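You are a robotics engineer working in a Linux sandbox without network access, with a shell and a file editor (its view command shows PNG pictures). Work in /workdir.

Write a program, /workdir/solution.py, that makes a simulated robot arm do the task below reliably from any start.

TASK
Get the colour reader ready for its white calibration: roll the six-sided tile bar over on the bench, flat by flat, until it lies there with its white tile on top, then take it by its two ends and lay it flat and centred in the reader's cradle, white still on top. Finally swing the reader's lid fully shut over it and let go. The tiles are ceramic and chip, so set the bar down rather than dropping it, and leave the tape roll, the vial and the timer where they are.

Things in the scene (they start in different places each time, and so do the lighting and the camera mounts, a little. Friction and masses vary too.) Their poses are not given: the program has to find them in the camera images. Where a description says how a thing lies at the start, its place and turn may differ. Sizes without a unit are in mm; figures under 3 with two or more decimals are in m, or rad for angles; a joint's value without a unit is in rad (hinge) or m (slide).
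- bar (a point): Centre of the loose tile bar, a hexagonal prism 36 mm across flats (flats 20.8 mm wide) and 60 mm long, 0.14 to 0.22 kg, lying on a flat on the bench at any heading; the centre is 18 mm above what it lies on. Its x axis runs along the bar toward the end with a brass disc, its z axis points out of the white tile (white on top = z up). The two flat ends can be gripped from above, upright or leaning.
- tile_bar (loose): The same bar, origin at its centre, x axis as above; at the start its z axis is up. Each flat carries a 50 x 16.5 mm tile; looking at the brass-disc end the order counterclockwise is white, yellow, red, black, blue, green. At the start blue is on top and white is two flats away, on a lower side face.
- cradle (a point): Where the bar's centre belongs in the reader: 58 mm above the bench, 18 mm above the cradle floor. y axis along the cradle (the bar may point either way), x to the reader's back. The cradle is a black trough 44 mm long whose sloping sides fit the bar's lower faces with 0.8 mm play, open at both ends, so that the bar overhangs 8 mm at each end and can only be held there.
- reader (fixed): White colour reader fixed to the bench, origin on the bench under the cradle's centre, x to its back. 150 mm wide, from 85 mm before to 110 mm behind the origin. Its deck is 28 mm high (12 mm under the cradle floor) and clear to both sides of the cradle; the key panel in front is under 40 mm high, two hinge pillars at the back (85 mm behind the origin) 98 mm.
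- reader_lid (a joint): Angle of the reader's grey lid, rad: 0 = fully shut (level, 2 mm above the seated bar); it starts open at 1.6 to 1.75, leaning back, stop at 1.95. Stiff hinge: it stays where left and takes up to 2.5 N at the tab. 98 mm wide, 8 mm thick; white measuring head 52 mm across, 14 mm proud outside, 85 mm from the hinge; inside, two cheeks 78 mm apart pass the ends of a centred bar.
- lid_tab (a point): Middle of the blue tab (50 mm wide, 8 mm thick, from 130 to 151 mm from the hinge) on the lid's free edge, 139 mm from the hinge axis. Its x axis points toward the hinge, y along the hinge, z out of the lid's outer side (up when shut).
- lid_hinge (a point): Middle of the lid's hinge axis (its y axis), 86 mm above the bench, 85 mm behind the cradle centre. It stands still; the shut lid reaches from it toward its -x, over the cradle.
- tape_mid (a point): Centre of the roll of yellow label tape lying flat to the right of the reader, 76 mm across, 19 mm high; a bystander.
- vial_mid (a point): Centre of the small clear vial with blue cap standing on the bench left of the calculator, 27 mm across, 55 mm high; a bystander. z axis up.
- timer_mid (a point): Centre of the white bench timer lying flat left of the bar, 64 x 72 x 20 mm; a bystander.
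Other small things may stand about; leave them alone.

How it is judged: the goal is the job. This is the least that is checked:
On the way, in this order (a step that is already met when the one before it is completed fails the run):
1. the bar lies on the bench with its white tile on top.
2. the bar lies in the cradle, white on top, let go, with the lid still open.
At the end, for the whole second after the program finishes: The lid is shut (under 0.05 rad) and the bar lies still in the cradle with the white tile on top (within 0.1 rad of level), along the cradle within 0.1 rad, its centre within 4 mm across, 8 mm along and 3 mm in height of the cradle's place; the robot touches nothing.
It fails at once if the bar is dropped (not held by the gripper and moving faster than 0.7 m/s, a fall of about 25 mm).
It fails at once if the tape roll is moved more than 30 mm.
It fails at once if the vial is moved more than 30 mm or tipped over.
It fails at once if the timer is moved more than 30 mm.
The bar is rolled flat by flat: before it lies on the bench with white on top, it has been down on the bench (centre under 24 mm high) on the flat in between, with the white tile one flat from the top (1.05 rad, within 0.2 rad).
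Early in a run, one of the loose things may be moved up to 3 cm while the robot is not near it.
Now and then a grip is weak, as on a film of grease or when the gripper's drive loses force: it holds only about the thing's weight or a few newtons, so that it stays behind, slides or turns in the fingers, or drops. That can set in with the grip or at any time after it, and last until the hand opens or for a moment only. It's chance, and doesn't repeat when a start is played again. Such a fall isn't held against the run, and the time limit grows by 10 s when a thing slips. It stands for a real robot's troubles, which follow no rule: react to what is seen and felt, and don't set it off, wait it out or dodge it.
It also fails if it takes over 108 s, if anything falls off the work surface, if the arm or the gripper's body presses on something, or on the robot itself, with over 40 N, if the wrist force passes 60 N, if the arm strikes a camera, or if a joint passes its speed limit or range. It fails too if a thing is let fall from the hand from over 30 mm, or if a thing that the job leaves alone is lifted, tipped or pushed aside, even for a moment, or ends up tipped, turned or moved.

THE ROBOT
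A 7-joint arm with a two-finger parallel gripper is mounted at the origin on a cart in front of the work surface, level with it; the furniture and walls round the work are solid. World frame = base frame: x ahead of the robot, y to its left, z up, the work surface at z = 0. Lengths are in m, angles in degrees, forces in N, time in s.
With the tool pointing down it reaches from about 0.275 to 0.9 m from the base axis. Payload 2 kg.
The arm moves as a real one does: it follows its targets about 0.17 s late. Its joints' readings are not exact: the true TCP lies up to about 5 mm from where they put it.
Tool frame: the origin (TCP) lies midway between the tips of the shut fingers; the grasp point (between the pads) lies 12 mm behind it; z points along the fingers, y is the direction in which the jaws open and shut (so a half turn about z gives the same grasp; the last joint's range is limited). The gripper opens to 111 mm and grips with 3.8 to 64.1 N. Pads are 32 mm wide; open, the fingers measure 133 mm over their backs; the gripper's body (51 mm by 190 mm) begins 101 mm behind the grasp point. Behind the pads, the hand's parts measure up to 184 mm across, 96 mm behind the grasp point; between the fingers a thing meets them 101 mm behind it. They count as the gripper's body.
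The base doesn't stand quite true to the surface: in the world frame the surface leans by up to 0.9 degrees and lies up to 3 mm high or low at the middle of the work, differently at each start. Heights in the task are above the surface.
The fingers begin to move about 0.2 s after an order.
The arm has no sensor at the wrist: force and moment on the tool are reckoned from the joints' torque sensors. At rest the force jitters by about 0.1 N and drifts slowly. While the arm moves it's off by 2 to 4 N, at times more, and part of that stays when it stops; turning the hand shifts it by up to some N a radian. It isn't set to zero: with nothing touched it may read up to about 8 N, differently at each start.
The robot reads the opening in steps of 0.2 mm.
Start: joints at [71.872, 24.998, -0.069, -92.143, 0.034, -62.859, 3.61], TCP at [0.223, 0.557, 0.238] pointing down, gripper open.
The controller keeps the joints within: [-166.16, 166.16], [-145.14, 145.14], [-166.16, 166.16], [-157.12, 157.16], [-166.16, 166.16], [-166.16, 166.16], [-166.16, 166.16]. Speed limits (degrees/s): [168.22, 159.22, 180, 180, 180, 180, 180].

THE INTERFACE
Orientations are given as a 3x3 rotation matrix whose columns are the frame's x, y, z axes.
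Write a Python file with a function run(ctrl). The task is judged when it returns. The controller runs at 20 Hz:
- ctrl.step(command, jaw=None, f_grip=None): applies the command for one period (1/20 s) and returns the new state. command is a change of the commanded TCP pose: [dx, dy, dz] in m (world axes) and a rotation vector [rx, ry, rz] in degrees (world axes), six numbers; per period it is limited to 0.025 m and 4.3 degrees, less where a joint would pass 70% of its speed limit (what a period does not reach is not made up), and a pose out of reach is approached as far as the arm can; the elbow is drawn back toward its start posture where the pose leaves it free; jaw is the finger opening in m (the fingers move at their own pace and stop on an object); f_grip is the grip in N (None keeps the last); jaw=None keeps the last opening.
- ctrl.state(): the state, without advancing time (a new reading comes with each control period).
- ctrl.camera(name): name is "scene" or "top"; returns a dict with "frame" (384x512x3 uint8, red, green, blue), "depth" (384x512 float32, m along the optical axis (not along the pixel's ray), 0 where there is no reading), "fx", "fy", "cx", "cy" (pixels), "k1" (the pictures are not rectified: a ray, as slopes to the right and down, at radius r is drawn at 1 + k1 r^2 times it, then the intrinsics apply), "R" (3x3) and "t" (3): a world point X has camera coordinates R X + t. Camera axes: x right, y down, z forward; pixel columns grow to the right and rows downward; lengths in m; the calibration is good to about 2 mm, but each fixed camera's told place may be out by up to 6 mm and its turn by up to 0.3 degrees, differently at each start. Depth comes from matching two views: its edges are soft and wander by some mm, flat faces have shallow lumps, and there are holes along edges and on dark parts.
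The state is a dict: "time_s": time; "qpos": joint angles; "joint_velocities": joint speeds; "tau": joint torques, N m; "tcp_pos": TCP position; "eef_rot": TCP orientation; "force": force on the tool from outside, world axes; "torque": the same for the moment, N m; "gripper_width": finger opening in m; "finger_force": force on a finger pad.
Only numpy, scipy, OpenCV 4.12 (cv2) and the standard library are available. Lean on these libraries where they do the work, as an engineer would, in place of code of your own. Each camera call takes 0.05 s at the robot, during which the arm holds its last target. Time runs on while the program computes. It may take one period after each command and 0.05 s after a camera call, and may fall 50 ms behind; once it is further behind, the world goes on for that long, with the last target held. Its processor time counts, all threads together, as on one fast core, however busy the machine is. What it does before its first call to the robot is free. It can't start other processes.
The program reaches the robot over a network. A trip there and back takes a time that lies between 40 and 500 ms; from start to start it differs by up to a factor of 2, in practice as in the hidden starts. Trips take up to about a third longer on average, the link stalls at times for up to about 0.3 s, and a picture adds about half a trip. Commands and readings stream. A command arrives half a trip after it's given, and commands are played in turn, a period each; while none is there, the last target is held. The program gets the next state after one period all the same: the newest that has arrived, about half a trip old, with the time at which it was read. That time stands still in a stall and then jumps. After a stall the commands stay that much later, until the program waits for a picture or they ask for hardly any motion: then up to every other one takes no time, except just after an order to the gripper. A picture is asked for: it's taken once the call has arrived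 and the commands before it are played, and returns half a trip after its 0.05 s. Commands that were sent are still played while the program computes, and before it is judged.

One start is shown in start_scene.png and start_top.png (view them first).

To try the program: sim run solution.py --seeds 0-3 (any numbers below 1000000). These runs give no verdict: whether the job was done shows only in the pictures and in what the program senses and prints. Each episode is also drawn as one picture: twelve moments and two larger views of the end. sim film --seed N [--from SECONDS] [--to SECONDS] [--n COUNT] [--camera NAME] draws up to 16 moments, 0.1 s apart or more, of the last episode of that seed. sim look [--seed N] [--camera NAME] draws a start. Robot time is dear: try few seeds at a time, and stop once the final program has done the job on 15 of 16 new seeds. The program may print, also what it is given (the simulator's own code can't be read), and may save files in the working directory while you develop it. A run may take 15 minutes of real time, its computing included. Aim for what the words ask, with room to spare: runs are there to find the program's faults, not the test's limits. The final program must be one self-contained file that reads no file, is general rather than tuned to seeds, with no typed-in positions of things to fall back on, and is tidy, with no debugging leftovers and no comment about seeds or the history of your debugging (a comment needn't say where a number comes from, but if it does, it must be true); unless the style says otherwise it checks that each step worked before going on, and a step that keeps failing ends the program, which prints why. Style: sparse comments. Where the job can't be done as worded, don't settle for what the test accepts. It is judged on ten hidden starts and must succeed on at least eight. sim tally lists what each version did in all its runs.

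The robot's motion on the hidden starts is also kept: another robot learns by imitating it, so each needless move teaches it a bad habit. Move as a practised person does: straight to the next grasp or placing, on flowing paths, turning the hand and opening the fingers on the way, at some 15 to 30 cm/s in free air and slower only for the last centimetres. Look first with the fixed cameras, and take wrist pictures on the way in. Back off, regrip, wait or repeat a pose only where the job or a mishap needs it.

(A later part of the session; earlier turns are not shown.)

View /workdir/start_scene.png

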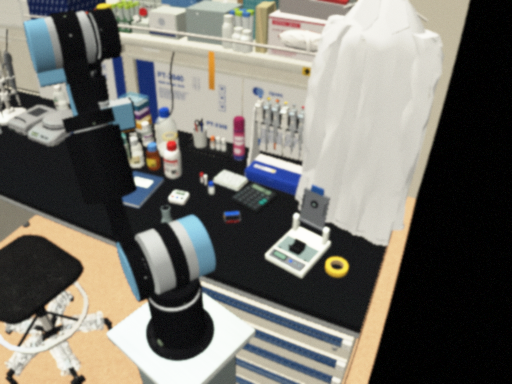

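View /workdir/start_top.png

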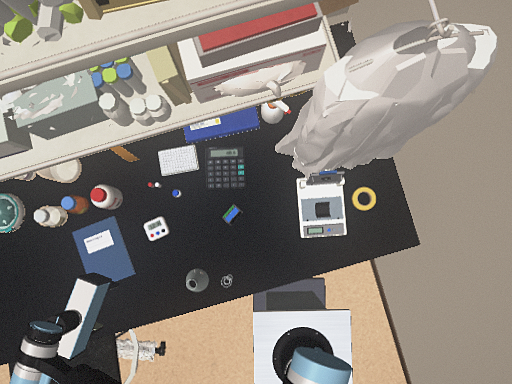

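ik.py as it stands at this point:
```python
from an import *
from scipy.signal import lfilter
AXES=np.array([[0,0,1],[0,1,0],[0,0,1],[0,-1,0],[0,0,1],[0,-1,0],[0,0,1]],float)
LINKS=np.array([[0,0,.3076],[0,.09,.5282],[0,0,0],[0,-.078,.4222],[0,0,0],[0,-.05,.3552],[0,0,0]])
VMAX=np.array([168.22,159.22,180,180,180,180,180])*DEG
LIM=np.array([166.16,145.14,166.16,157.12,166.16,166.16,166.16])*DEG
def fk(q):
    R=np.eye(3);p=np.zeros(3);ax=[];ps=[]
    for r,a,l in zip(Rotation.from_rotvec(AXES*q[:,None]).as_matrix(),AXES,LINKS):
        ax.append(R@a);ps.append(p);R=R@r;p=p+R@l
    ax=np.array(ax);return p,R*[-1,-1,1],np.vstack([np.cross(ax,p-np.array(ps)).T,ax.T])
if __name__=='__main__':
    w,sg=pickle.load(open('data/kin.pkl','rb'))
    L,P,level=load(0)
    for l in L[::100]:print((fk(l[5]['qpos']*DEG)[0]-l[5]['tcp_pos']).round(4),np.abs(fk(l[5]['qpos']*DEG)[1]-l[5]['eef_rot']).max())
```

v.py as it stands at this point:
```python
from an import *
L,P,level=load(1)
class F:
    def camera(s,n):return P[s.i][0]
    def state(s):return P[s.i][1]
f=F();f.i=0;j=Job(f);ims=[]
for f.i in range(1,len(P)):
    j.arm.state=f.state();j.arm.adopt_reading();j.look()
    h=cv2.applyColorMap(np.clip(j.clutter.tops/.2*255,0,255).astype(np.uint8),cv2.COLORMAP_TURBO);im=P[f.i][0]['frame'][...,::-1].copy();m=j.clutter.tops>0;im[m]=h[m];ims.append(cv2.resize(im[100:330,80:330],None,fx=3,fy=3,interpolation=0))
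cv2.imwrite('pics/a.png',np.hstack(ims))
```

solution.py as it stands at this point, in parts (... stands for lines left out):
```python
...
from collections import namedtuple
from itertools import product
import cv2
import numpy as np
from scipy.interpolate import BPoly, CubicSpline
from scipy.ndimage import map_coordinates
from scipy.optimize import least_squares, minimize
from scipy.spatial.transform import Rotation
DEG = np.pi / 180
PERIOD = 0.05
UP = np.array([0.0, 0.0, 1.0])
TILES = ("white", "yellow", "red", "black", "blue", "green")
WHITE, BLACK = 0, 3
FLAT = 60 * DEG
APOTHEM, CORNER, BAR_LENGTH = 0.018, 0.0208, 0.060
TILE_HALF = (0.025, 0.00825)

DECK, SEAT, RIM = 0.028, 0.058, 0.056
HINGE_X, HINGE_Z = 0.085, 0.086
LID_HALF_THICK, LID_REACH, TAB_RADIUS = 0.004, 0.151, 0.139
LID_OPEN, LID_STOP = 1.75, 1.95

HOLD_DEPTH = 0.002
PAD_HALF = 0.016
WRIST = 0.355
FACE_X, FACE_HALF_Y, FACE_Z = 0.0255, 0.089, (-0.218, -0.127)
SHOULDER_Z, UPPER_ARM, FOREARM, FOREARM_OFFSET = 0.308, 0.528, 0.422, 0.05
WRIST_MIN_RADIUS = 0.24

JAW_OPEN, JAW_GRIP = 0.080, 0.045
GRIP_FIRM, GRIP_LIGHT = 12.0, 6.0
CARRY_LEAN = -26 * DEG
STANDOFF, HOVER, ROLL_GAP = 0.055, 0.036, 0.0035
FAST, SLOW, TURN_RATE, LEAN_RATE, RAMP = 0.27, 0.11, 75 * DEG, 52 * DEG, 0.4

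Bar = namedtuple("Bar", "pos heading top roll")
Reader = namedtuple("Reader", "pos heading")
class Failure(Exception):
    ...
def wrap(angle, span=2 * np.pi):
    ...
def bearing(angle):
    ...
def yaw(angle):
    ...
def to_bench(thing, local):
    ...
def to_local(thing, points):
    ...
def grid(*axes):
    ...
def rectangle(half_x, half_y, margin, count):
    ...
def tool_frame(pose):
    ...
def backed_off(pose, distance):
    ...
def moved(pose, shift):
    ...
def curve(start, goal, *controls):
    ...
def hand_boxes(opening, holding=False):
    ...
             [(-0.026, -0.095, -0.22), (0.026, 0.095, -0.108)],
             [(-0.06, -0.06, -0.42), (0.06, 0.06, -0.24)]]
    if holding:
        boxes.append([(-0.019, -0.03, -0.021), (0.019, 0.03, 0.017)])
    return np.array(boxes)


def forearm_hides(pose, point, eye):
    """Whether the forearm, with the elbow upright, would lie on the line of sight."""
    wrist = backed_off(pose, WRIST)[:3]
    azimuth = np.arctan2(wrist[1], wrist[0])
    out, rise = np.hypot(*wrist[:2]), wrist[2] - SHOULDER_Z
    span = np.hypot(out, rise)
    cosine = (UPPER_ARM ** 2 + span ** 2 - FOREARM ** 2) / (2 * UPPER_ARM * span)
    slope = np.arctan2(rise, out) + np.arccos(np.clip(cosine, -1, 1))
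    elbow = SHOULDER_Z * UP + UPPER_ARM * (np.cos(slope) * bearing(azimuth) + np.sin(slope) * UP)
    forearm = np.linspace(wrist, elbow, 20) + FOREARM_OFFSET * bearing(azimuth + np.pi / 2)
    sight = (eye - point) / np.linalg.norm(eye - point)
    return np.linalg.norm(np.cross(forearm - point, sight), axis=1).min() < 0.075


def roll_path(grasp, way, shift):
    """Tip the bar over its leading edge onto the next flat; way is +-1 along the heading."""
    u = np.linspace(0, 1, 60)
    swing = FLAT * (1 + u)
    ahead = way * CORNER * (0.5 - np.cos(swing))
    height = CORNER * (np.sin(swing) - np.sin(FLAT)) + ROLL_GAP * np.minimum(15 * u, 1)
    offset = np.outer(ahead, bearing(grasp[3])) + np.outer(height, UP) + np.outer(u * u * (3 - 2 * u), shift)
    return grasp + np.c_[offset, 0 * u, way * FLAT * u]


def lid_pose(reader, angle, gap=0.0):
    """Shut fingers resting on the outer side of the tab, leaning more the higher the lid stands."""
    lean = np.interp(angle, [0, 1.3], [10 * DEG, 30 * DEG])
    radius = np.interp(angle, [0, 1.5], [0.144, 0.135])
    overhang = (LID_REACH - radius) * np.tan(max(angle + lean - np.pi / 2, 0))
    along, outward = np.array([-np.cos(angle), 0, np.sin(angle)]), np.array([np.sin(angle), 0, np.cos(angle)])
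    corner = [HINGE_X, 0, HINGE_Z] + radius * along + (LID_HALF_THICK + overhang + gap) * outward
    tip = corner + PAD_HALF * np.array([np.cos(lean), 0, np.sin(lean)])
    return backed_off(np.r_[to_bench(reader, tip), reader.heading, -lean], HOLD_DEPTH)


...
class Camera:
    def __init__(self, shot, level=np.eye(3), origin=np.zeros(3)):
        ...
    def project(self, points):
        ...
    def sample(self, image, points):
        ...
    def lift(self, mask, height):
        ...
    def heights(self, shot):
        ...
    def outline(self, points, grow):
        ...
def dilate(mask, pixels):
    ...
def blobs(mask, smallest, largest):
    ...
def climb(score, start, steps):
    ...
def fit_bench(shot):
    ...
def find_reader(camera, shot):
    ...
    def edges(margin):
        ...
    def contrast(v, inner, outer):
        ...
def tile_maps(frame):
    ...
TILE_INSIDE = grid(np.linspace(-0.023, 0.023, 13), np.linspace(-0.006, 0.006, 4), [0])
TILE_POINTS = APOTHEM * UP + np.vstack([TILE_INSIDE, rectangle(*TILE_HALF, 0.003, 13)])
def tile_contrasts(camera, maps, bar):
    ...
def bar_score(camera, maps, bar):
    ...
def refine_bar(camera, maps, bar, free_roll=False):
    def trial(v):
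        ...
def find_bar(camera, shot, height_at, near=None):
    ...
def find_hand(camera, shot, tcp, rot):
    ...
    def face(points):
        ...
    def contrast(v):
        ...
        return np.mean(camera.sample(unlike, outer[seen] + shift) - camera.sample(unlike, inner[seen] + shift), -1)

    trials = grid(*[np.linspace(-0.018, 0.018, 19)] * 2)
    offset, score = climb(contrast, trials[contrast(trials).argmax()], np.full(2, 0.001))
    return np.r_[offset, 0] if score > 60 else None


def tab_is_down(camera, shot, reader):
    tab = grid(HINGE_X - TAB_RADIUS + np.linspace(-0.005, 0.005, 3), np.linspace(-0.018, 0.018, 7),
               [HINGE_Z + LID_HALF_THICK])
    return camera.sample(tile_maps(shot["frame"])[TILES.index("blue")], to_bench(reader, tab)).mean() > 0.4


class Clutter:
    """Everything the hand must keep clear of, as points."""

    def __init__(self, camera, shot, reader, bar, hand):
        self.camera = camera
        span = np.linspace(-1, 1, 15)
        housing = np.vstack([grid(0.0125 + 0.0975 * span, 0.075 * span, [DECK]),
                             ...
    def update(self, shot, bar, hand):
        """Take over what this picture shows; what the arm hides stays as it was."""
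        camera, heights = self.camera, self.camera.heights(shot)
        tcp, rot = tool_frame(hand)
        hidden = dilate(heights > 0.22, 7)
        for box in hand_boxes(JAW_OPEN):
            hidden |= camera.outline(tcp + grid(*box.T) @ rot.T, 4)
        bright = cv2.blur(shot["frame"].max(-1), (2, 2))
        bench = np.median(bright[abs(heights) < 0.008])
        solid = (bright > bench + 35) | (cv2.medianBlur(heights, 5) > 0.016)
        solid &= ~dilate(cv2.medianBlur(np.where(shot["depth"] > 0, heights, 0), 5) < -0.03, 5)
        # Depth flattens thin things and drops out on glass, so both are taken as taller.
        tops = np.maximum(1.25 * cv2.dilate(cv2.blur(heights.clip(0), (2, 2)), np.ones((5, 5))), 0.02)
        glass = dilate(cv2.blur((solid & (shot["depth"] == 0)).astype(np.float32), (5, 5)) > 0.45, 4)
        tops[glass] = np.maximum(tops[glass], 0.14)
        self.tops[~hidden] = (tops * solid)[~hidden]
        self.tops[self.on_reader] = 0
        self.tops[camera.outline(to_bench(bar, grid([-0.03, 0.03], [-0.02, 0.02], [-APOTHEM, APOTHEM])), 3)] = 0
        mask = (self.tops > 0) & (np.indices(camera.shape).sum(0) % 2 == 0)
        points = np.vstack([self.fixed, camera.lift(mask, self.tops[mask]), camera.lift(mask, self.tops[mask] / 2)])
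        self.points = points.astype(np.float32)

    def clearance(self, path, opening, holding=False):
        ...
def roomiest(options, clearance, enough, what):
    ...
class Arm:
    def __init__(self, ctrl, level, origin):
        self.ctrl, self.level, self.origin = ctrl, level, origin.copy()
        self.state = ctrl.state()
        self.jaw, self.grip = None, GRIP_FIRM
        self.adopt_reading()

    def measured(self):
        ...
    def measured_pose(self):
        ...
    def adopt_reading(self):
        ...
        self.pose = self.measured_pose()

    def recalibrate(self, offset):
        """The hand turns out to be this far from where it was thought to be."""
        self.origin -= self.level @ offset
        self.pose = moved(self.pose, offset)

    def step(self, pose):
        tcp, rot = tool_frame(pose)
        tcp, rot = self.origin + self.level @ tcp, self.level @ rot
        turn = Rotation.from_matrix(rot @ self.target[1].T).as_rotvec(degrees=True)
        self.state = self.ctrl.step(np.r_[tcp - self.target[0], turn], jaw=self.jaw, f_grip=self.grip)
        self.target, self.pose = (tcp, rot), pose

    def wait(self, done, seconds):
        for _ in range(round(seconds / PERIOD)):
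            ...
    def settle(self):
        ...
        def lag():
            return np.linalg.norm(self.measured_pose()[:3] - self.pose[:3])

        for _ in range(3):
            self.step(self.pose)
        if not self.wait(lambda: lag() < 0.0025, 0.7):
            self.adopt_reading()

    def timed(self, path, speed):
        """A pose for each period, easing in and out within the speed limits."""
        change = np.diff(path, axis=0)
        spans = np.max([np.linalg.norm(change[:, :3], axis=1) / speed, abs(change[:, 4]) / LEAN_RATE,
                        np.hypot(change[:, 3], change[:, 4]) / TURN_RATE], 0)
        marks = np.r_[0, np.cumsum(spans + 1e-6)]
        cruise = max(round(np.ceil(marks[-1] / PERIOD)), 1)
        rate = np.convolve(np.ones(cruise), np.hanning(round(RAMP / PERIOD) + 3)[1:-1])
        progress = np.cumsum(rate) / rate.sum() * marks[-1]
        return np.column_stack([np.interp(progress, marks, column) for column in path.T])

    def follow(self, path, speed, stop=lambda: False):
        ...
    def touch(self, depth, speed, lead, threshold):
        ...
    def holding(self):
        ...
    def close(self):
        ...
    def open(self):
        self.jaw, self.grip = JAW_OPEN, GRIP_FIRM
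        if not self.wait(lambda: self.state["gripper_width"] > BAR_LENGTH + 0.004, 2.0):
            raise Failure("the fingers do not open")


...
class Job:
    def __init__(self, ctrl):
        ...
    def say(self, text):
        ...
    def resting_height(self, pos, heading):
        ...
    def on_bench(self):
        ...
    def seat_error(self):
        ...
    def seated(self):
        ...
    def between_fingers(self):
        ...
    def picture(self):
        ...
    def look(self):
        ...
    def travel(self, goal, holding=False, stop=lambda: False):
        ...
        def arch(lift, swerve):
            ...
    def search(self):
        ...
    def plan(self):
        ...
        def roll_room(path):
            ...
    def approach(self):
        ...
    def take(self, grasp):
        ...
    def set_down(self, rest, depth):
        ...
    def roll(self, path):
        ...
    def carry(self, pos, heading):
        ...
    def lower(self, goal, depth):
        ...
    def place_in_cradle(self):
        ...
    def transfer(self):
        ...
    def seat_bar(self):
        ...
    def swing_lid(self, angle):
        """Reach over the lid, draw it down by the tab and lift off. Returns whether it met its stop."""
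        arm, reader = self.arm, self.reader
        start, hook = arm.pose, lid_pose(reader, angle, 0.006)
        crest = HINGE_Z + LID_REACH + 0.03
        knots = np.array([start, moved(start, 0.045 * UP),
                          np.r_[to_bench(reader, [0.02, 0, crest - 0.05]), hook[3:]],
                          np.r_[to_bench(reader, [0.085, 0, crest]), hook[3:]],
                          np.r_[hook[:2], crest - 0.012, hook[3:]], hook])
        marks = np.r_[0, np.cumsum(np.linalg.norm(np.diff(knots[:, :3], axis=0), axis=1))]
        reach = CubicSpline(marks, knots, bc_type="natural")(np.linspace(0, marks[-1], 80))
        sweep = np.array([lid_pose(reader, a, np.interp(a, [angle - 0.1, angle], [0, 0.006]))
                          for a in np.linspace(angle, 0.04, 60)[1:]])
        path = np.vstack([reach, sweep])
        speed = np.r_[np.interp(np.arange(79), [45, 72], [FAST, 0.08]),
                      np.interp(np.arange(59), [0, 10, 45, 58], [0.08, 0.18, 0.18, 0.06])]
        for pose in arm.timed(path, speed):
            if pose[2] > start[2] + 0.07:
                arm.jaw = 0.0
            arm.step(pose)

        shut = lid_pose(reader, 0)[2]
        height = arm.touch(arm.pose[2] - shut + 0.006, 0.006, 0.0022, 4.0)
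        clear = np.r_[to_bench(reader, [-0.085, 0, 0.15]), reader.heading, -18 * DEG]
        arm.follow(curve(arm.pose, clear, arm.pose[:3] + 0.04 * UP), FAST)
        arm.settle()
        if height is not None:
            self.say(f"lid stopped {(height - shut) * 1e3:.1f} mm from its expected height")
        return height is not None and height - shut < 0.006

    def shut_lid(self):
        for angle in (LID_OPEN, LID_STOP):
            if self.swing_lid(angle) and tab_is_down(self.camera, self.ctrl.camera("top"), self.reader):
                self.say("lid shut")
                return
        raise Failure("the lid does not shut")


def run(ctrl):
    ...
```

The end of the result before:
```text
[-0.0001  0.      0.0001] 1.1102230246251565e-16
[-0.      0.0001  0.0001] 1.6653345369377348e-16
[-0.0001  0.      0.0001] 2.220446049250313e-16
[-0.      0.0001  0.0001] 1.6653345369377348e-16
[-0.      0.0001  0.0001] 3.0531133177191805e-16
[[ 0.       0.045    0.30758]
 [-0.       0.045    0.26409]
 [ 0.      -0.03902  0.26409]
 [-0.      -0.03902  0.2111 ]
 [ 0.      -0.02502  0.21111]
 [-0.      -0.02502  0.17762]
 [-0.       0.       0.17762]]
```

```bash
cd /workdir; cat > fitik.py <<'E'
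from ik import *
def simulate(q,q0,cmds,k,lam,wr,iters=3,mode=0):
    q=q.copy();p,R,J=fk(q);out=[]
    W=np.r_[1,1,1,wr,wr,wr]
    for c in cmds:
        pt=p+c[:3];Rt=Rotation.from_rotvec(c[3:]*DEG).as_matrix()@R;qn=q.copy()
        for it in range(iters):
            p,R,J=fk(qn);e=np.r_[pt-p,Rotation.from_matrix(Rt@R.T).as_rotvec()]*W;J=J*W[:,None]
            Ji=J.T@np.linalg.inv(J@J.T+lam**2*np.eye(6));d=Ji@e
            if it==0:
                n=np.linalg.svd(J)[2][-1];a=k*(n@(q0-qn))
                if mode:a=np.clip(a,-mode,mode)
                d+=n*a
            qn=np.clip(qn+d,-LIM,LIM)
        s=max(1,np.max(abs(qn-q)/(.7*VMAX*.05)));q=q+(qn-q)/s;p,R,J=fk(q);out.append(q)
    return np.array(out)
if __name__=='__main__':
  D=[]
  for k in(0,2,3):
    L,P,level=load(k);D.append((np.array([l[6] for l in L]),np.array([l[5]['qpos'] for l in L])*DEG,np.array([l[5]['time_s'] for l in L])))
  for k,lam,wr,mode in[(0,.001,1,0),(.01,.001,1,0),(.02,.001,1,0),(.03,.001,1,0),(.05,.001,1,0),(.1,.001,1,0),(.02,.02,1,0),(.02,.02,.3,0),(.05,.001,1,.01),(.05,.001,1,.02),(.1,.001,1,.005)]:
    r=[]
    for c,q,t in D:
        s=simulate(q[0],q[0],c,k,lam,wr,mode=mode);r.append(min(np.sqrt(np.mean((s[:-n]-q[n:])**2))/DEG for n in(5,6,7,8)))
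    print(k,lam,wr,mode,np.round(r,1))
E
OMP_NUM_THREADS=1 python3 fitik.py
```

```text
0 0.001 1 0 [ 6.6 15.5  6.3]
0.01 0.001 1 0 [ 7.   2.5 10.4]
0.02 0.001 1 0 [ 7.2  5.9 11.9]
0.03 0.001 1 0 [ 7.4  7.8 12.5]
0.05 0.001 1 0 [ 7.5 10.  13. ]
0.1 0.001 1 0 [ 7.7 12.  13.4]
0.02 0.02 1 0 [ 7.2  6.  11.9]
0.02 0.02 0.3 0 [ 7.2  6.4 11.9]
0.05 0.001 1 0.01 [ 7.5  5.5 12.6]
0.05 0.001 1 0.02 [ 7.5  7.6 13. ]
0.1 0.001 1 0.005 [ 7.3  2.5 11.7]
```

```bash
cd /workdir; cat > v.py <<'E'
from ik import *
np.set_printoptions(suppress=True,linewidth=200,precision=4)
S=[[l[5] for l in load(k)[0]] for k in range(5)]+[[l[3] for l in pickle.load(open('data/e1.pkl','rb'))[0]]]
X=[];Y=[];V=[];N=[];Q=[]
for st in S:
    q0=st[0]['qpos']*DEG
    for a,b in zip(st[:-4],st[4:]):
        dt=b['time_s']-a['time_s']
        if not .17<dt<.23:continue
        q=(a['qpos']+b['qpos'])/2*DEG;v=(b['qpos']-a['qpos'])*DEG/dt
        if abs(v).max()>1.5:continue
        n=np.linalg.svd(fk(q)[2])[2][-1];n*=np.sign(n[2])
        X.append(n*(q0-q));Y.append(n@v);V.append(v);N.append(n);Q.append(q)
X,Y,V,N,Q=map(np.array,(X,Y,V,N,Q))
still=np.linalg.norm(V-N*Y[:,None],axis=1)<.03
for m in(still,~still):
    w=np.linalg.lstsq(X[m],Y[m],rcond=None)[0];print(m.sum(),w,np.std(Y[m]),np.std(X[m]@w-Y[m]))
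A=np.c_[X,N*(V-N*Y[:,None])];w=np.linalg.lstsq(A,Y,rcond=None)[0];print(w,np.std(A@w-Y))
for x,y,q,n in list(zip(X[still],Y[still],Q[still],N[still]))[::14]:print(round(x.sum(),3),round(y,3),(q/DEG).round(),n.round(2))
E
OMP_NUM_THREADS=1 python3 v.py
```

```text
648 [-0.1084  0.7723  0.2203  0.6055  0.0586 -0.227  -0.0093] 0.08659254862713756 0.06052876241595444
1910 [-0.3038  0.1043  0.5352  1.6288  0.0567  0.333  -0.0441] 0.1999535504033916 0.1681713990852937
[-0.2455  0.1764  0.448   1.3809  0.1135  0.2556 -0.0405  0.43   -0.1228 -0.3007  0.0567  0.0049 -0.1818  0.1138] 0.14780151519401818
0.0 -0.0 [ 72.  25.  -0. -92.   0. -63.   4.] [-0.5  -0.14  0.71 -0.16 -0.34  0.02  0.3 ]
-0.3 0.052 [ 31.  56.   8. -73.   8. -78.  25.] [-0.37 -0.1   0.67 -0.18 -0.48  0.08  0.36]
0.693 0.08 [  82.   49.  -32. -121.    6.    5.   49.] [-0.04 -0.04  0.06  0.07  0.69 -0.08 -0.71]
0.385 0.049 [  22.   26.  -20. -135.   -2.    4.   23.] [-0.07 -0.03  0.09  0.07  0.69 -0.09 -0.7 ]
-0.368 0.035 [  15.   22.  -14. -127.    8.  -21.    9.] [-0.37 -0.14  0.47 -0.14 -0.56  0.07  0.54]
0.135 -0.038 [ 51.  46.  -5. -97. -19. -50. -41.] [-0.38 -0.15  0.58 -0.16 -0.53 -0.08  0.44]
0.378 -0.133 [ -14.   43.   37. -116.   31.  -29. -115.] [-0.33  0.05  0.5  -0.14 -0.54  0.2   0.53]
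-1.22 -0.165 [  -5.   31.   35. -143.   16.   17.  -42.] [-0.29  0.02  0.36  0.01  0.62 -0.03 -0.64]
-0.878 -0.107 [   2.   31.   28. -140.    8.   16.  -32.] [-0.27 -0.    0.34  0.02  0.63 -0.06 -0.64]
-0.13 0.005 [ 35.  53.   1. -83.  -6. -74.  -8.] [-0.38 -0.14  0.65 -0.17 -0.47 -0.01  0.4 ]
-0.587 -0.053 [  -8.   25.   14. -135.   14.    5.  -24.] [-0.13 -0.02  0.13  0.06  0.68 -0.07 -0.7 ]
-0.385 -0.035 [   6.   21.   -2. -125.    7.  -24.  -15.] [-0.43 -0.12  0.53 -0.15 -0.5   0.07  0.49]
-0.348 -0.028 [   6.   22.   -3. -125.    8.  -23.  -16.] [-0.42 -0.11  0.52 -0.15 -0.51  0.07  0.5 ]
-1.011 -0.013 [  79.   54.  -35. -114.   -9.  -14.   92.] [-0.11 -0.12  0.17 -0.1  -0.71  0.03  0.65]
-0.753 -0.031 [ 12.  48.  16. -89.  12. -64.  43.] [-0.41 -0.05  0.65 -0.17 -0.46  0.11  0.4 ]
-0.721 -0.02 [ 11.  49.  15. -86.  12. -66.  43.] [-0.4  -0.06  0.65 -0.17 -0.46  0.11  0.39]
-0.705 -0.007 [ 11.  50.  15. -86.  12. -66.  42.] [-0.4  -0.06  0.65 -0.17 -0.47  0.11  0.39]
0.189 0.045 [  23.   28.  -18. -141.    3.   12.   18.] [-0.21 -0.1   0.25  0.04  0.64 -0.09 -0.68]
-0.331 0.045 [  20.   19.  -18. -131.    8.  -20.    9.] [-0.39 -0.15  0.47 -0.14 -0.55  0.06  0.53]
-0.355 0.034 [  20.   19.  -17. -132.    7.  -20.   10.] [-0.38 -0.14  0.47 -0.14 -0.55  0.06  0.54]
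-0.372 0.026 [  19.   19.  -16. -132.    7.  -19.   10.] [-0.38 -0.14  0.46 -0.14 -0.56  0.06  0.54]
-0.847 0.024 [  86.   49.  -36. -113.   -9.  -29.  107.] [-0.2  -0.21  0.34 -0.11 -0.66 -0.01  0.59]
-0.921 -0.059 [   5.   43.   18. -101.   17.  -53.   48.] [-0.42 -0.04  0.62 -0.16 -0.45  0.14  0.42]
-0.86 -0.004 [   7.   44.   16. -100.   18.  -53.   47.] [-0.42 -0.05  0.62 -0.16 -0.46  0.14  0.42]
-0.865 -0.04 [  5.  45.  16. -99.  17. -55.  47.] [-0.42 -0.05  0.63 -0.16 -0.46  0.14  0.42]
-0.95 0.038 [  71.   51.  -32. -113.   -7.  -20.   96.] [-0.16 -0.15  0.25 -0.11 -0.7   0.03  0.63]
3.617 -0.053 [-158.  -13.  166. -151. -132.    2.  139.] [ 0.09  0.02  0.01 -0.09  0.74 -0.07 -0.65]
3.637 -0.015 [-158.  -13.  166. -151. -133.    2.  140.] [ 0.09  0.02  0.   -0.09  0.74 -0.07 -0.65]
3.649 -0.091 [-158.  -13.  166. -151. -134.    2.  141.] [ 0.09  0.02  0.   -0.09  0.74 -0.07 -0.65]
-3.687 0.0 [-158.  -13.  166. -151. -134.    2.  141.] [-0.09 -0.02  0.    0.09 -0.74  0.07  0.66]
-3.687 -0.0 [-158.  -13.  166. -151. -134.    2.  141.] [-0.09 -0.02  0.    0.09 -0.74  0.07  0.66]
-3.688 0.002 [-158.  -13.  166. -151. -134.    2.  141.] [-0.09 -0.02  0.    0.09 -0.74  0.07  0.66]
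-3.688 0.0 [-158.  -13.  166. -151. -134.    2.  141.] [-0.09 -0.02  0.    0.09 -0.74  0.07  0.66]
-3.688 -0.0 [-158.  -13.  166. -151. -134.    2.  141.] [-0.09 -0.02  0.    0.09 -0.74  0.07  0.66]
-0.0 0.0 [ 72.  25.  -0. -92.   0. -63.   4.] [-0.5  -0.14  0.71 -0.16 -0.34  0.02  0.3 ]
0.214 0.169 [  45.   33.  -20. -115.   20.  -35.   -8.] [-0.36 -0.19  0.52 -0.14 -0.54  0.13  0.49]
0.067 0.099 [  39.   36.  -12. -118.   16.  -27.   -6.] [-0.32 -0.14  0.45 -0.14 -0.59  0.12  0.55]
0.01 0.078 [  38.   36.  -11. -119.   15.  -26.   -4.] [-0.31 -0.13  0.44 -0.14 -0.59  0.11  0.56]
-0.034 0.062 [  37.   36.   -9. -119.   13.  -25.   -2.] [-0.31 -0.13  0.43 -0.14 -0.6   0.1   0.56]
-0.068 0.044 [  36.   36.   -8. -120.   12.  -25.   -1.] [-0.31 -0.12  0.43 -0.14 -0.6   0.1   0.57]
-0.097 0.039 [  36.   36.   -8. -120.   11.  -25.   -0.] [-0.31 -0.12  0.43 -0.14 -0.6   0.09  0.57]
-0.809 0.156 [  79.   54.  -31. -106.   -3.  -39.  120.] [-0.25 -0.23  0.42 -0.13 -0.63  0.01  0.55]
1.065 0.08 [  42.   32.  -34. -148.  -21.   26.   38.] [-0.28 -0.26  0.42  0.01  0.54 -0.24 -0.57]
-0.534 0.256 [  83.   57.  -38. -104.    7.  -40.  110.] [-0.2  -0.26  0.41 -0.12 -0.64  0.07  0.55]
-0.688 0.203 [  81.   56.  -34. -105.    2.  -39.  115.] [-0.23 -0.24  0.41 -0.12 -0.63  0.04  0.55]
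-0.797 0.162 [  80.   54.  -31. -106.   -3.  -39.  119.] [-0.24 -0.23  0.42 -0.12 -0.63  0.01  0.55]
-0.893 0.126 [  78.   53.  -28. -107.   -7.  -39.  123.] [-0.26 -0.22  0.42 -0.13 -0.62 -0.01  0.54]
```

```bash
cd /workdir; cat > fitik2.py <<'E'
from ik import *
import sys
np.set_printoptions(suppress=True,linewidth=200,precision=4)
def simulate(q,q0,cmds,k,Wq):
    q=q.copy();p,R,J=fk(q);out=[]
    for c in cmds:
        pt=p+c[:3];Rt=Rotation.from_rotvec(c[3:]*DEG).as_matrix()@R;qn=q.copy()
        for it in range(2):
            if it:p,R,J=fk(qn)
            e=np.r_[pt-p,Rotation.from_matrix(Rt@R.T).as_rotvec()]
            Ji=(J*Wq).T@np.linalg.inv((J*Wq)@J.T+1e-6*np.eye(6));d=Ji@e
            if it==0:
                z=k*(q0-qn);d+=z-Ji@(J@z)
            qn=np.clip(qn+d,-LIM,LIM)
        s=max(1,np.max(abs(qn-q)/(.7*VMAX*.05)));q=q+(qn-q)/s;p,R,J=fk(q);out.append(q)
    return np.array(out)
D=[]
for k in(0,2,3):
    L,P,level=load(k);D.append((np.array([l[6] for l in L]),np.array([l[5]['qpos'] for l in L])*DEG))
def res(x):
    r=[]
    for c,q in D:
        s=simulate(q[0],q[0],c,x[:7],np.ones(7));r.append((s[:-7]-q[7:])[:,[0,2,4]].ravel())
    return np.concatenate(r)/DEG
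r=least_squares(res,np.array([0,0,.04,0,0,0,0.]),diff_step=1e-3,x_scale=.02,max_nfev=12);print(r.x,np.sqrt(np.mean(r.fun**2)))
for k in(.02,.03,.04,.05):print(k,np.sqrt(np.mean(res(np.array([0,0,k,0,0,0,0.]))**2)))
E
time OMP_NUM_THREADS=1 python3 fitik2.py
```

```text
[-0.0008  0.0281  0.0271  0.0222  0.0265  0.037   0.0006] 1.5931590253558174
0.02 6.35717765671036
0.03 5.990195235797638
0.04 6.267189365031309
0.05 6.785863481637238

real	1m4.181s
user	1m4.028s
sys	0m0.124s
```

```bash
cd /workdir; python3 - <<'E'
s=open('solution.py').read()
def rep(a,b):
    global s
    assert s.count(a)==1,a
    s=s.replace(a,b)
rep("""HOLD_DEPTH = 0.002
""","""JOINT_AXES = np.array([UP, (0, 1, 0), UP, (0, -1, 0), UP, (0, -1, 0), UP])
JOINT_SPEEDS = 0.52 * DEG * np.array([168, 159, 180, 180, 180, 180, 180])
POSTURE_PULL = 0.55 * np.array([0, 1, 1, 1, 1, 1, 0])
SHOULDER_Z, UPPER_ARM, FOREARM, WRIST = 0.3076, 0.5282, 0.4222, 0.3552
LINKS = np.array([(0, 0, SHOULDER_Z), (0, 0.09, UPPER_ARM), (0, 0, 0), (0, -0.078, FOREARM),
                  (0, 0, 0), (0, -0.05, WRIST), (0, 0, 0)])
FOREARM_OFFSET, WRIST_MIN_RADIUS, WRIST_EASY_RADIUS = 0.05, 0.24, 0.45

HOLD_DEPTH = 0.002
""")
rep("WRIST = 0.355\n","")
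rep("""SHOULDER_Z, UPPER_ARM, FOREARM, FOREARM_OFFSET = 0.308, 0.528, 0.422, 0.05
WRIST_MIN_RADIUS = 0.24
""","")
rep("def forearm_hides(",'''def kinematics(joints):
    """TCP position, orientation and Jacobian in the robot's frame."""
    rot, pos, axes, pivots = np.eye(3), np.zeros(3), [], []
    for turn, axis, link in zip(Rotation.from_rotvec(JOINT_AXES * joints[:, None]).as_matrix(), JOINT_AXES, LINKS):
        axes.append(rot @ axis)
        pivots.append(pos)
        rot = rot @ turn
        pos = pos + rot @ link
    return pos, rot * [-1, -1, 1], np.hstack([np.cross(axes, pos - pivots), axes]).T


def forearm_hides(''')
rep("ROLL_GAP * np.minimum(15 * u, 1)","ROLL_GAP * np.minimum(0.45 + 10 * u, 1)")
i=s.index("def lid_pose");j=s.index("    overhang =")
s=s[:i]+'''def lid_lean(reader, x):
    """Lean that keeps the wrist short of the shelf, yet not so close in that the arm locks up."""
    reach = np.linalg.norm(to_bench(reader, [x, 0, 0]))
    return np.clip(np.arcsin((reach - WRIST_EASY_RADIUS) / WRIST), 8 * DEG, 30 * DEG)


def lid_pose(reader, angle, gap=0.0):
    """Shut fingers resting on the outer side of the tab, clear of the measuring head."""
    lean = lid_lean(reader, HINGE_X - TAB_RADIUS * np.cos(angle))
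    radius = np.interp(angle, [0, 0.6, 1.5], [LID_REACH, 0.142, 0.135])
'''+s[j:]
i=s.index("def tab_is_down");j=s.index("class Clutter")
s=s[:i]+'''def lid_is_down(camera, shot, reader):
    """The blue spot on the measuring head lies over the cradle."""
    spot = grid(*[np.linspace(-0.008, 0.008, 5)] * 2, [HINGE_Z + 0.018])
    return camera.sample(tile_maps(shot["frame"])[TILES.index("blue")], to_bench(reader, spot)).mean() > 0.4


'''+s[j:]
rep("""        glass = dilate(cv2.blur((solid & (shot["depth"] == 0)).astype(np.float32), (5, 5)) > 0.45, 4)
        tops[glass] = np.maximum(tops[glass], 0.14)
""","""        holes = dilate(cv2.blur((solid & (shot["depth"] == 0)).astype(np.float32), (5, 5)) > 0.3, 5)
        opaque = dilate(cv2.blur(bright, (2, 2)) > 185, 7)
        tops = np.maximum(tops, holes * np.where(opaque, 0.06, 0.14))
""")
rep("""        self.jaw, self.grip = None, GRIP_FIRM
""","""        self.posture = self.state["qpos"] * DEG
        self.jaw, self.grip = None, GRIP_FIRM
""")
rep("""    def step(self, pose):
        tcp, rot = tool_frame(pose)
        tcp, rot = self.origin + self.level @ tcp, self.level @ rot
""","""    def robot_frame(self, pose):
        tcp, rot = tool_frame(pose)
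        return self.origin + self.level @ tcp, self.level @ rot

    def step(self, pose):
        tcp, rot = self.robot_frame(pose)
""")
rep("""    def timed(self, path, speed):""",'''    def joint_spans(self, path, spans):
        """Stretch the time of each piece of a path until no joint has to hurry."""
        joints, stretched = self.state["qpos"] * DEG, []
        for pose, span in zip(path, np.r_[0, spans]):
            tcp, rot, jacobian = kinematics(joints)
            goal, goal_rot = self.robot_frame(pose)
            error = np.r_[goal - tcp, Rotation.from_matrix(goal_rot @ rot.T).as_rotvec()]
            pull = POSTURE_PULL * (self.posture - joints) * span
            change = pull + jacobian.T @ np.linalg.solve(jacobian @ jacobian.T + 1e-5 * np.eye(6), error - jacobian @ pull)
            joints = joints + change
            stretched.append(max(span, (abs(change) / JOINT_SPEEDS).max()))
        return np.array(stretched[1:])

    def timed(self, path, speed):''')
rep("np.cumsum(spans + 1e-6)","np.cumsum(self.joint_spans(path, spans) + 1e-6)")
rep("""        self.jaw, self.grip = JAW_OPEN, GRIP_FIRM
        if not self.wait(lambda: self.state["gripper_width"] > BAR_LENGTH + 0.004, 2.0):
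            raise Failure("the fingers do not open")
""","""        self.jaw = JAW_OPEN
        if not self.wait(lambda: self.state["gripper_width"] > BAR_LENGTH + 0.004, 2.0):
            raise Failure("the fingers do not open")
        self.grip = GRIP_FIRM
""")
rep("""                          np.r_[to_bench(reader, [0.02, 0, crest - 0.05]), hook[3:]],
                          np.r_[to_bench(reader, [0.085, 0, crest]), hook[3:]],
""","""                          *(np.r_[to_bench(reader, [x, 0, z]), reader.heading, -lid_lean(reader, x)]
                            for x, z in ((0.022, crest - 0.035), (HINGE_X - 0.005, crest))),
""")
rep("""        clear = np.r_[to_bench(reader, [-0.085, 0, 0.15]), reader.heading, -18 * DEG]
        arm.follow(curve(arm.pose, clear, arm.pose[:3] + 0.04 * UP), FAST)
        arm.settle()
""","""        arm.follow(curve(arm.pose, moved(arm.pose, to_bench(reader, [-0.012, 0, 0.04]) - reader.pos)), FAST)
        arm.settle()
""")
rep("tab_is_down(","lid_is_down(")
open('solution.py','w').write(s)
E
cat > sweep.py <<'E'
import sys,pickle,numpy as np,solution as S,io,contextlib
from solution import *
from ik import VMAX,LIM
d=pickle.load(open('data/c0.pkl','rb'))
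class Sim:
    def __init__(s):
        s.q0=s.q=d['s']['qpos']*DEG;s.hist=[s.q]*6;s.t=0;s.drop=0;s.peak=0;s.jaw=.11;s.Q=[];s.tag=[]
    def camera(s,n):s.t+=.3;s.hist+=[s.q]*6;return d['top'][0]
    def state(s):
        q=s.hist[-6];p,R,_=kinematics(q)
        return dict(time_s=s.t,qpos=q/DEG,tcp_pos=p,eef_rot=R,force=np.zeros(3),gripper_width=max(s.jaw,.06),finger_force=12)
    def step(s,c,jaw=None,f_grip=None):
        if jaw is not None:s.jaw=jaw
        p,R,J=kinematics(s.q);pt=p+c[:3];Rt=Rotation.from_rotvec(c[3:]*DEG).as_matrix()@R;qn=s.q
        for it in range(3):
            if it:p,R,J=kinematics(qn)
            e=np.r_[pt-p,Rotation.from_matrix(Rt@R.T).as_rotvec()];z=POSTURE_PULL*.05*(s.q0-qn)*(it==0)
            qn=np.clip(qn+z+np.linalg.pinv(J)@(e-J@z),-LIM,LIM)
        r=np.max(abs(qn-s.q)/(VMAX*.05));s.peak=max(s.peak,r);s.q=s.q+(qn-s.q)/max(1,r/.7);s.drop+=np.linalg.norm(kinematics(s.q)[0]-pt)
        s.hist.append(s.q);s.Q.append(s.q);s.t+=.05;return s.state()
def one(seed):
    g=np.random.default_rng(seed);u=lambda a,b:a+(b-a)*g.beta(.5,.5)
    rd=Reader(np.array([u(.41,.53),u(-.09,.04),0]),u(-17,17)*DEG);W={'bar':Bar(np.array([u(.39,.49),u(.22,.40),.018]),g.uniform(-3.14,3.14),4,0.)};b0=W['bar']
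    if not hasattr(S,'fb'):S.fb=S.find_bar;S.fr=S.find_reader
    sim=Sim();S.find_reader=lambda *a:rd;S.find_bar=lambda *a,**k:W['bar'];S.find_hand=lambda *a:None;S.refine_bar=lambda c,m,b,**k:b;S.lid_is_down=lambda *a:True
    real=S.fb(Camera(d['top'][0]),d['top'][0],lambda *a:.018);rr=S.fr(Camera(d['top'][0]),d['top'][0])
    class C(Clutter):
        def update(s,shot,bar,hand):
            if not hasattr(s,'points'):s.on_reader=s.camera.outline(to_bench(rr,grid([-.09,.12],[-.08,.08],[0,.1])),3);super().update(shot,real,hand)
    S.Clutter=C
    class J(Job):
        def set_down(s,rest,depth):
            s.arm.follow(curve(s.arm.pose,np.r_[s.arm.pose[:2],rest,s.arm.pose[3:]]),.012);s.arm.open();b=W['bar']
            W['bar']=Bar(s.arm.pose[:3].copy(),b.heading if rest<.03 else rd.heading+np.pi/2,(b.top+1)%6 if rest<.03 else 0,0.)
        def place_in_cradle(s):
            s.lower(np.r_[s.seat,rd.heading,s.arm.pose[4]],0);return True
        def swing_lid(s,a):super().swing_lid(a);return True
    msg=''
    with contextlib.redirect_stdout(io.StringIO()):
        try:j=J(sim);j.seat_bar();j.shut_lid()
        except Failure as e:msg=str(e)
    Q=np.array(sim.Q or [sim.q]);sh=9
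    for q in Q[::3]:
        p,R,_=kinematics(q);w=p-WRIST*R[:,2];Ru=Rotation.from_euler('ZYZ',q[:3]).as_matrix();e=SHOULDER_Z*UP+Ru@[0,.012,UPPER_ARM]
        X=np.linspace(w,e,10);U=X@bearing(14.5*DEG);sh=min(sh,np.hypot(np.maximum(.675-U,0),np.maximum(.54-X[:,2],0)).min())
    return seed,rd.pos[:2].round(2),round(rd.heading/DEG),b0.pos[:2].round(2),round(b0.heading/DEG),'T%.1f drop %.1f peak %.2f shelf %.0f'%(sim.t,sim.drop*1e3,sim.peak,sh*1e3),(abs(Q).max(0)/DEG).round(),round(Q[:,1].min()/DEG),msg
if __name__=='__main__':
    from multiprocessing import Pool
    np.set_printoptions(suppress=True,linewidth=200)
    for r in Pool(4).map(one,range(int(sys.argv[1]),int(sys.argv[2]))):print(*r)
E
time OMP_NUM_THREADS=1 python3 sweep.py 0 80
```

```text
0 [0.51 0.02] -3 [0.49 0.4 ] 83 T23.7 drop 0.0 peak 0.52 shelf 57 [ 86.  55.  35. 136.  23.  85.  78.] 12 
1 [ 0.41 -0.04] 10 [0.49 0.34] -61 T29.0 drop 31.3 peak 0.58 shelf 116 [115.  58. 108. 157. 133.  84. 121.] -38 
2 [0.46 0.04] -3 [0.48 0.25] 22 T25.1 drop 0.0 peak 0.52 shelf 166 [ 72.  59.  36. 139.  49.  63. 118.] 16 
3 [ 0.42 -0.  ] -15 [0.48 0.4 ] -39 T24.1 drop 0.0 peak 0.52 shelf 147 [ 79.  58.  44. 143.  30.  82.  25.] 13 
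4 [0.53 0.  ] 15 [0.41 0.23] 74 T23.3 drop 0.0 peak 0.52 shelf 117 [ 83.  52.  41. 140.  38.  76.  67.] 6 
5 [ 0.5  -0.09] 17 [0.48 0.29] 64 T24.4 drop 0.0 peak 0.52 shelf 88 [ 85.  55.  92. 145.  76.  77.  91.] 3 
6 [ 0.5  -0.03] 10 [0.49 0.22] -177 T23.1 drop 0.0 peak 0.52 shelf 186 [ 72.  50.  38. 139.  56.  72. 118.] 13 
7 [ 0.52 -0.08] -17 [0.46 0.32] -88 T24.0 drop 0.0 peak 0.51 shelf 117 [ 93.  53.  40. 132.   8.  75.  64.] 14 
8 [0.43 0.02] 3 [0.39 0.3 ] -113 T24.2 drop 0.0 peak 0.51 shelf 153 [ 85.  54.  38. 147.  27.  73.  86.] 5 
9 [ 0.52 -0.04] -17 [0.49 0.22] 174 T23.3 drop 0.0 peak 0.51 shelf 164 [ 72.  51.  40. 131.  54.  74. 110.] 20 
10 [0.52 0.04] 15 [0.48 0.29] 118 T22.6 drop 0.0 peak 0.51 shelf 93 [ 72.  53.  17. 139.  15.  84.  15.] 10 
11 [0.42 0.04] -16 [0.41 0.28] 59 T23.5 drop 0.0 peak 0.51 shelf 136 [ 86.  55.  40. 143.  35.  75.  98.] 12 
12 [ 0.42 -0.02] 7 [0.49 0.22] -141 T31.7 drop 31.4 peak 0.97 shelf 189 [113.  53. 107. 157. 134.  63. 127.] -38 
13 [ 0.52 -0.09] 17 [0.4  0.23] 114 T23.0 drop 0.0 peak 0.52 shelf 124 [ 72.  47.  46. 145.  14.  78.  35.] 7 
14 [ 0.51 -0.01] -3 [0.49 0.3 ] -36 T24.2 drop 0.0 peak 0.52 shelf 135 [ 72.  57.  38. 137.  28.  80.  47.] 14 
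15 [0.53 0.03] 11 [0.39 0.35] 12 T24.6 drop 0.0 peak 0.51 shelf 187 [ 74.  57.  30. 134.  54.  63. 127.] 12 
16 [ 0.49 -0.08] 17 [0.39 0.23] -124 T25.2 drop 0.2 peak 0.71 shelf 191 [131.  49. 128. 148.  75.  66.  87.] -37 
17 [0.53 0.  ] -9 [0.42 0.4 ] -89 T23.9 drop 0.0 peak 0.51 shelf 122 [ 98.  54.  39. 133.  13.  75.  73.] 14 
18 [0.44 0.03] 2 [0.48 0.25] 147 T22.9 drop 0.0 peak 0.52 shelf 117 [ 72.  52.  43. 145.  37.  80.  51.] 13 
19 [ 0.52 -0.07] 6 [0.4  0.28] 77 T23.6 drop 0.0 peak 0.52 shelf 109 [ 86.  52.  38. 139.  36.  80.  69.] 7 
20 [ 0.44 -0.08] 16 [0.39 0.35] 50 T0.3 drop 0.0 peak 0.00 shelf 320 [72. 25.  0. 92.  0. 63.  4.] 25 no room to roll the bar
21 [0.48 0.04] 15 [0.4  0.33] 163 T22.8 drop 0.0 peak 0.52 shelf 176 [ 72.  50.  48. 141.  37.  78.  69.] 11 
22 [ 0.5  -0.09] -17 [0.49 0.34] -102 T24.2 drop 0.0 peak 0.52 shelf 112 [ 93.  53.  39. 135.  17.  73.  78.] 13 
23 [ 0.47 -0.02] -1 [0.46 0.33] -157 T23.4 drop 0.0 peak 0.52 shelf 205 [ 72.  51.  33. 140.  52.  73. 117.] 15 
24 [ 0.46 -0.02] 0 [0.49 0.36] 159 T23.2 drop 0.0 peak 0.52 shelf 115 [ 72.  56.  41. 144.  37.  88.  63.] 12 
25 [ 0.53 -0.06] -17 [0.41 0.25] -127 T24.4 drop 0.0 peak 0.51 shelf 178 [ 83.  54.  37. 132.  24.  65.  98.] 14 
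26 [ 0.51 -0.09] 6 [0.48 0.38] 2 T24.7 drop 0.0 peak 0.52 shelf 201 [ 72.  56.  31. 137.  56.  68. 124.] 10 
27 [ 0.51 -0.07] -17 [0.4  0.37] 130 T23.1 drop 0.0 peak 0.51 shelf 121 [ 84.  53.  44. 134.  27.  84.  29.] 16 
28 [ 0.53 -0.09] -6 [0.4 0.4] 166 T23.3 drop 0.0 peak 0.52 shelf 168 [ 72.  54.  43. 134.  34.  82.  64.] 14 
29 [0.41 0.01] 16 [0.44 0.22] 104 T28.0 drop 39.0 peak 0.68 shelf 99 [108.  49. 106. 157. 134.  80. 123.] -38 
30 [ 0.44 -0.09] 14 [0.42 0.24] 145 T23.1 drop 0.0 peak 0.53 shelf 142 [ 72.  49.  51. 151.  54.  77.  82.] 4 
31 [ 0.53 -0.  ] 17 [0.4  0.39] -27 T0.3 drop 0.0 peak 0.00 shelf 320 [72. 25.  0. 92.  0. 63.  4.] 25 no room to roll the bar
32 [ 0.42 -0.01] 9 [0.42 0.28] -32 T24.9 drop 0.0 peak 0.52 shelf 176 [ 72.  59.  37. 151.  44.  80.  72.] -1 
33 [0.46 0.03] 8 [0.46 0.24] -93 T23.6 drop 0.0 peak 0.51 shelf 123 [ 95.  51.  42. 145.  17.  72.  67.] 7 
34 [ 0.41 -0.07] -8 [0.48 0.4 ] -40 T24.5 drop 0.0 peak 0.52 shelf 141 [ 79.  60.  39. 149.  22.  86.  26.] 5 
35 [0.45 0.04] 16 [0.39 0.22] 27 T0.3 drop 0.0 peak 0.00 shelf 320 [72. 25.  0. 92.  0. 63.  4.] 25 no room to roll the bar
36 [0.43 0.02] 5 [0.46 0.29] 57 T23.7 drop 0.0 peak 0.52 shelf 106 [ 83.  55.  38. 147.  36.  75. 100.] 4 
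37 [ 0.47 -0.09] -6 [0.49 0.35] 125 T23.2 drop 0.0 peak 0.51 shelf 87 [ 72.  57.  34. 141.  24.  89.  14.] 10 
38 [ 0.5  -0.02] 17 [0.46 0.3 ] -131 T24.6 drop 0.0 peak 0.52 shelf 154 [ 94.  54.  70. 144.  63.  63. 106.] 3 
39 [ 0.47 -0.07] -5 [0.42 0.3 ] -99 T24.2 drop 0.0 peak 0.52 shelf 135 [ 99.  52.  41. 143.  24.  68.  91.] 8 
40 [ 0.53 -0.  ] -3 [0.44 0.4 ] -163 T23.2 drop 0.0 peak 0.49 shelf 193 [ 72.  53.  35. 131.  47.  76. 107.] 17 
41 [0.41 0.02] -3 [0.41 0.29] 34 T25.0 drop 0.0 peak 0.52 shelf 191 [ 78.  54.  42. 148.  53.  63. 132.] 12 
42 [ 0.5  -0.09] -14 [0.4  0.36] 20 T25.2 drop 0.0 peak 0.52 shelf 232 [ 79.  55.  47. 134.  42.  63. 121.] 16 
43 [ 0.53 -0.09] 13 [0.48 0.3 ] 164 T23.2 drop 0.0 peak 0.51 shelf 137 [ 72.  52.  45. 133.  38.  79.  80.] 12 
44 [ 0.43 -0.09] -11 [0.44 0.4 ] 107 T23.2 drop 0.0 peak 0.52 shelf 87 [ 87.  55.  41. 146.  14.  87.  45.] 8 
45 [ 0.47 -0.05] 5 [0.42 0.34] 167 T23.2 drop 0.0 peak 0.52 shelf 171 [ 72.  51.  48. 143.  43.  79.  74.] 10 
46 [ 0.53 -0.07] 17 [0.43 0.28] 137 T22.8 drop 0.0 peak 0.50 shelf 126 [ 72.  50.  33. 144.  19.  80.  39.] 9 
47 [ 0.52 -0.08] 13 [0.42 0.34] -68 T24.3 drop 0.0 peak 0.51 shelf 130 [ 96.  54.  40. 140.  20.  78.  60.] 7 
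48 [ 0.45 -0.04] 2 [0.48 0.33] -9 T24.7 drop 0.0 peak 0.52 shelf 190 [ 72.  57.  37. 146.  50.  69. 108.] 8 
49 [ 0.44 -0.05] 17 [0.49 0.26] 156 T23.1 drop 0.0 peak 0.53 shelf 127 [ 72.  52.  57. 149.  37.  79.  72.] 1 
50 [ 0.42 -0.09] 7 [0.48 0.22] 28 T25.2 drop 0.0 peak 0.54 shelf 188 [ 72.  53.  50. 150.  64.  63. 132.] 1 
51 [ 0.52 -0.02] 15 [0.43 0.23] -35 T25.1 drop 0.0 peak 0.54 shelf 170 [ 72.  59.  46. 143. 108.  69. 150.] 6 
52 [0.47 0.04] 17 [0.4  0.34] 174 T22.9 drop 0.0 peak 0.52 shelf 196 [ 72.  51.  46. 143.  43.  77.  87.] 10 
53 [ 0.41 -0.08] -16 [0.44 0.31] -114 T24.2 drop 0.0 peak 0.52 shelf 140 [ 97.  54.  39. 147.  22.  63.  95.] 8 
54 [ 0.43 -0.09] -16 [0.49 0.28] -128 T24.4 drop 0.0 peak 0.51 shelf 145 [ 93.  54.  38. 145.  29.  63. 100.] 8 
55 [ 0.47 -0.05] -16 [0.41 0.22] -151 T23.8 drop 0.0 peak 0.52 shelf 223 [ 72.  50.  40. 137.  65.  74. 130.] 17 
56 [0.53 0.02] 8 [0.47 0.22] 136 T22.6 drop 0.0 peak 0.51 shelf 112 [ 72.  51.  35. 147.  26.  80.  37.] 13 
57 [0.49 0.02] 12 [0.42 0.3 ] -112 T24.1 drop 0.0 peak 0.52 shelf 150 [ 90.  54.  38. 142.  38.  67.  86.] 6 
58 [ 0.42 -0.02] 16 [0.47 0.36] 162 T28.6 drop 33.1 peak 0.64 shelf 130 [112.  54. 109. 157. 132.  76. 119.] -38 
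59 [ 0.42 -0.02] -17 [0.39 0.27] -141 T24.1 drop 0.0 peak 0.51 shelf 216 [ 78.  51.  51. 143.  67.  70. 131.] 14 
60 [ 0.53 -0.09] 3 [0.49 0.28] 37 T25.2 drop 0.0 peak 0.52 shelf 149 [ 73.  53.  29. 132.  52.  63. 128.] 14 
61 [ 0.43 -0.03] -15 [0.44 0.3 ] -94 T23.8 drop 0.0 peak 0.52 shelf 123 [ 97.  51.  41. 144.   9.  72.  72.] 12 
62 [0.46 0.02] 14 [0.49 0.28] -137 T24.8 drop 0.0 peak 0.53 shelf 164 [ 92.  53.  53. 148.  51.  63. 108.] 2 
63 [ 0.43 -0.02] 4 [0.44 0.25] -59 T23.9 drop 0.0 peak 0.52 shelf 133 [ 78.  52.  27. 149.  19.  75.  26.] 3 
64 [0.41 0.04] 15 [0.43 0.4 ] 166 T23.1 drop 0.0 peak 0.57 shelf 155 [ 72.  54.  42. 151.  29.  83.  63.] -1 
65 [0.41 0.  ] 16 [0.49 0.4 ] 160 T28.0 drop 40.7 peak 0.74 shelf 115 [109.  58. 106. 157. 133.  90. 122.] -38 
66 [ 0.41 -0.06] -15 [0.46 0.23] -97 T23.9 drop 0.0 peak 0.52 shelf 126 [ 95.  50.  43. 147.   9.  71.  71.] 10 
67 [0.52 0.01] 5 [0.43 0.22] -100 T23.6 drop 0.0 peak 0.52 shelf 139 [ 99.  51.  45. 137.  18.  68.  82.] 9 
68 [ 0.44 -0.02] -15 [0.48 0.23] 161 T23.5 drop 0.0 peak 0.52 shelf 139 [ 72.  51.  47. 141.  53.  76.  88.] 15 
69 [ 0.48 -0.06] 4 [0.39 0.22] 116 T23.2 drop 0.0 peak 0.52 shelf 133 [ 72.  47.  34. 147.  23.  76.  16.] 8 
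70 [0.44 0.  ] 17 [0.48 0.22] -119 T30.7 drop 16.0 peak 0.64 shelf 142 [111.  53. 110. 157. 132.  63. 119.] -38 
71 [ 0.43 -0.01] 15 [0.48 0.4 ] 111 T28.7 drop 20.3 peak 0.64 shelf 88 [113.  57. 110. 157. 132.  90. 118.] -38 
72 [0.53 0.01] 12 [0.49 0.24] 147 T22.8 drop 0.0 peak 0.51 shelf 123 [ 72.  52.  46. 142.  30.  78.  57.] 12 
73 [0.5  0.04] 16 [0.43 0.27] -138 T24.6 drop 0.0 peak 0.52 shelf 196 [ 95.  52.  46. 142.  55.  63. 117.] 5 
74 [ 0.47 -0.02] -17 [0.49 0.23] -144 T24.1 drop 0.0 peak 0.51 shelf 191 [ 92.  53.  38. 139.  29.  63. 110.] 13 
75 [ 0.49 -0.03] 17 [0.41 0.22] 175 T23.3 drop 0.0 peak 0.52 shelf 185 [ 72.  48.  50. 141.  60.  79. 112.] 11 
76 [ 0.47 -0.08] -7 [0.48 0.32] -68 T24.2 drop 0.0 peak 0.51 shelf 115 [ 81.  56.  34. 142.  13.  80.  34.] 10 
77 [ 0.49 -0.04] -3 [0.49 0.25] 93 T23.1 drop 0.0 peak 0.52 shelf 82 [ 72.  52.  34. 139.  18.  83.  36.] 10 
78 [ 0.44 -0.05] 3 [0.43 0.39] 77 T24.0 drop 0.0 peak 0.52 shelf 97 [ 87.  55.  41. 147.  39.  79.  85.] 2 
79 [0.53 0.04] -6 [0.45 0.22] 4 T24.6 drop 0.0 peak 0.51 shelf 182 [ 72.  55.  36. 131.  50.  63. 131.] 12 

real	0m41.837s
user	2m27.394s
sys	0m4.137s
```

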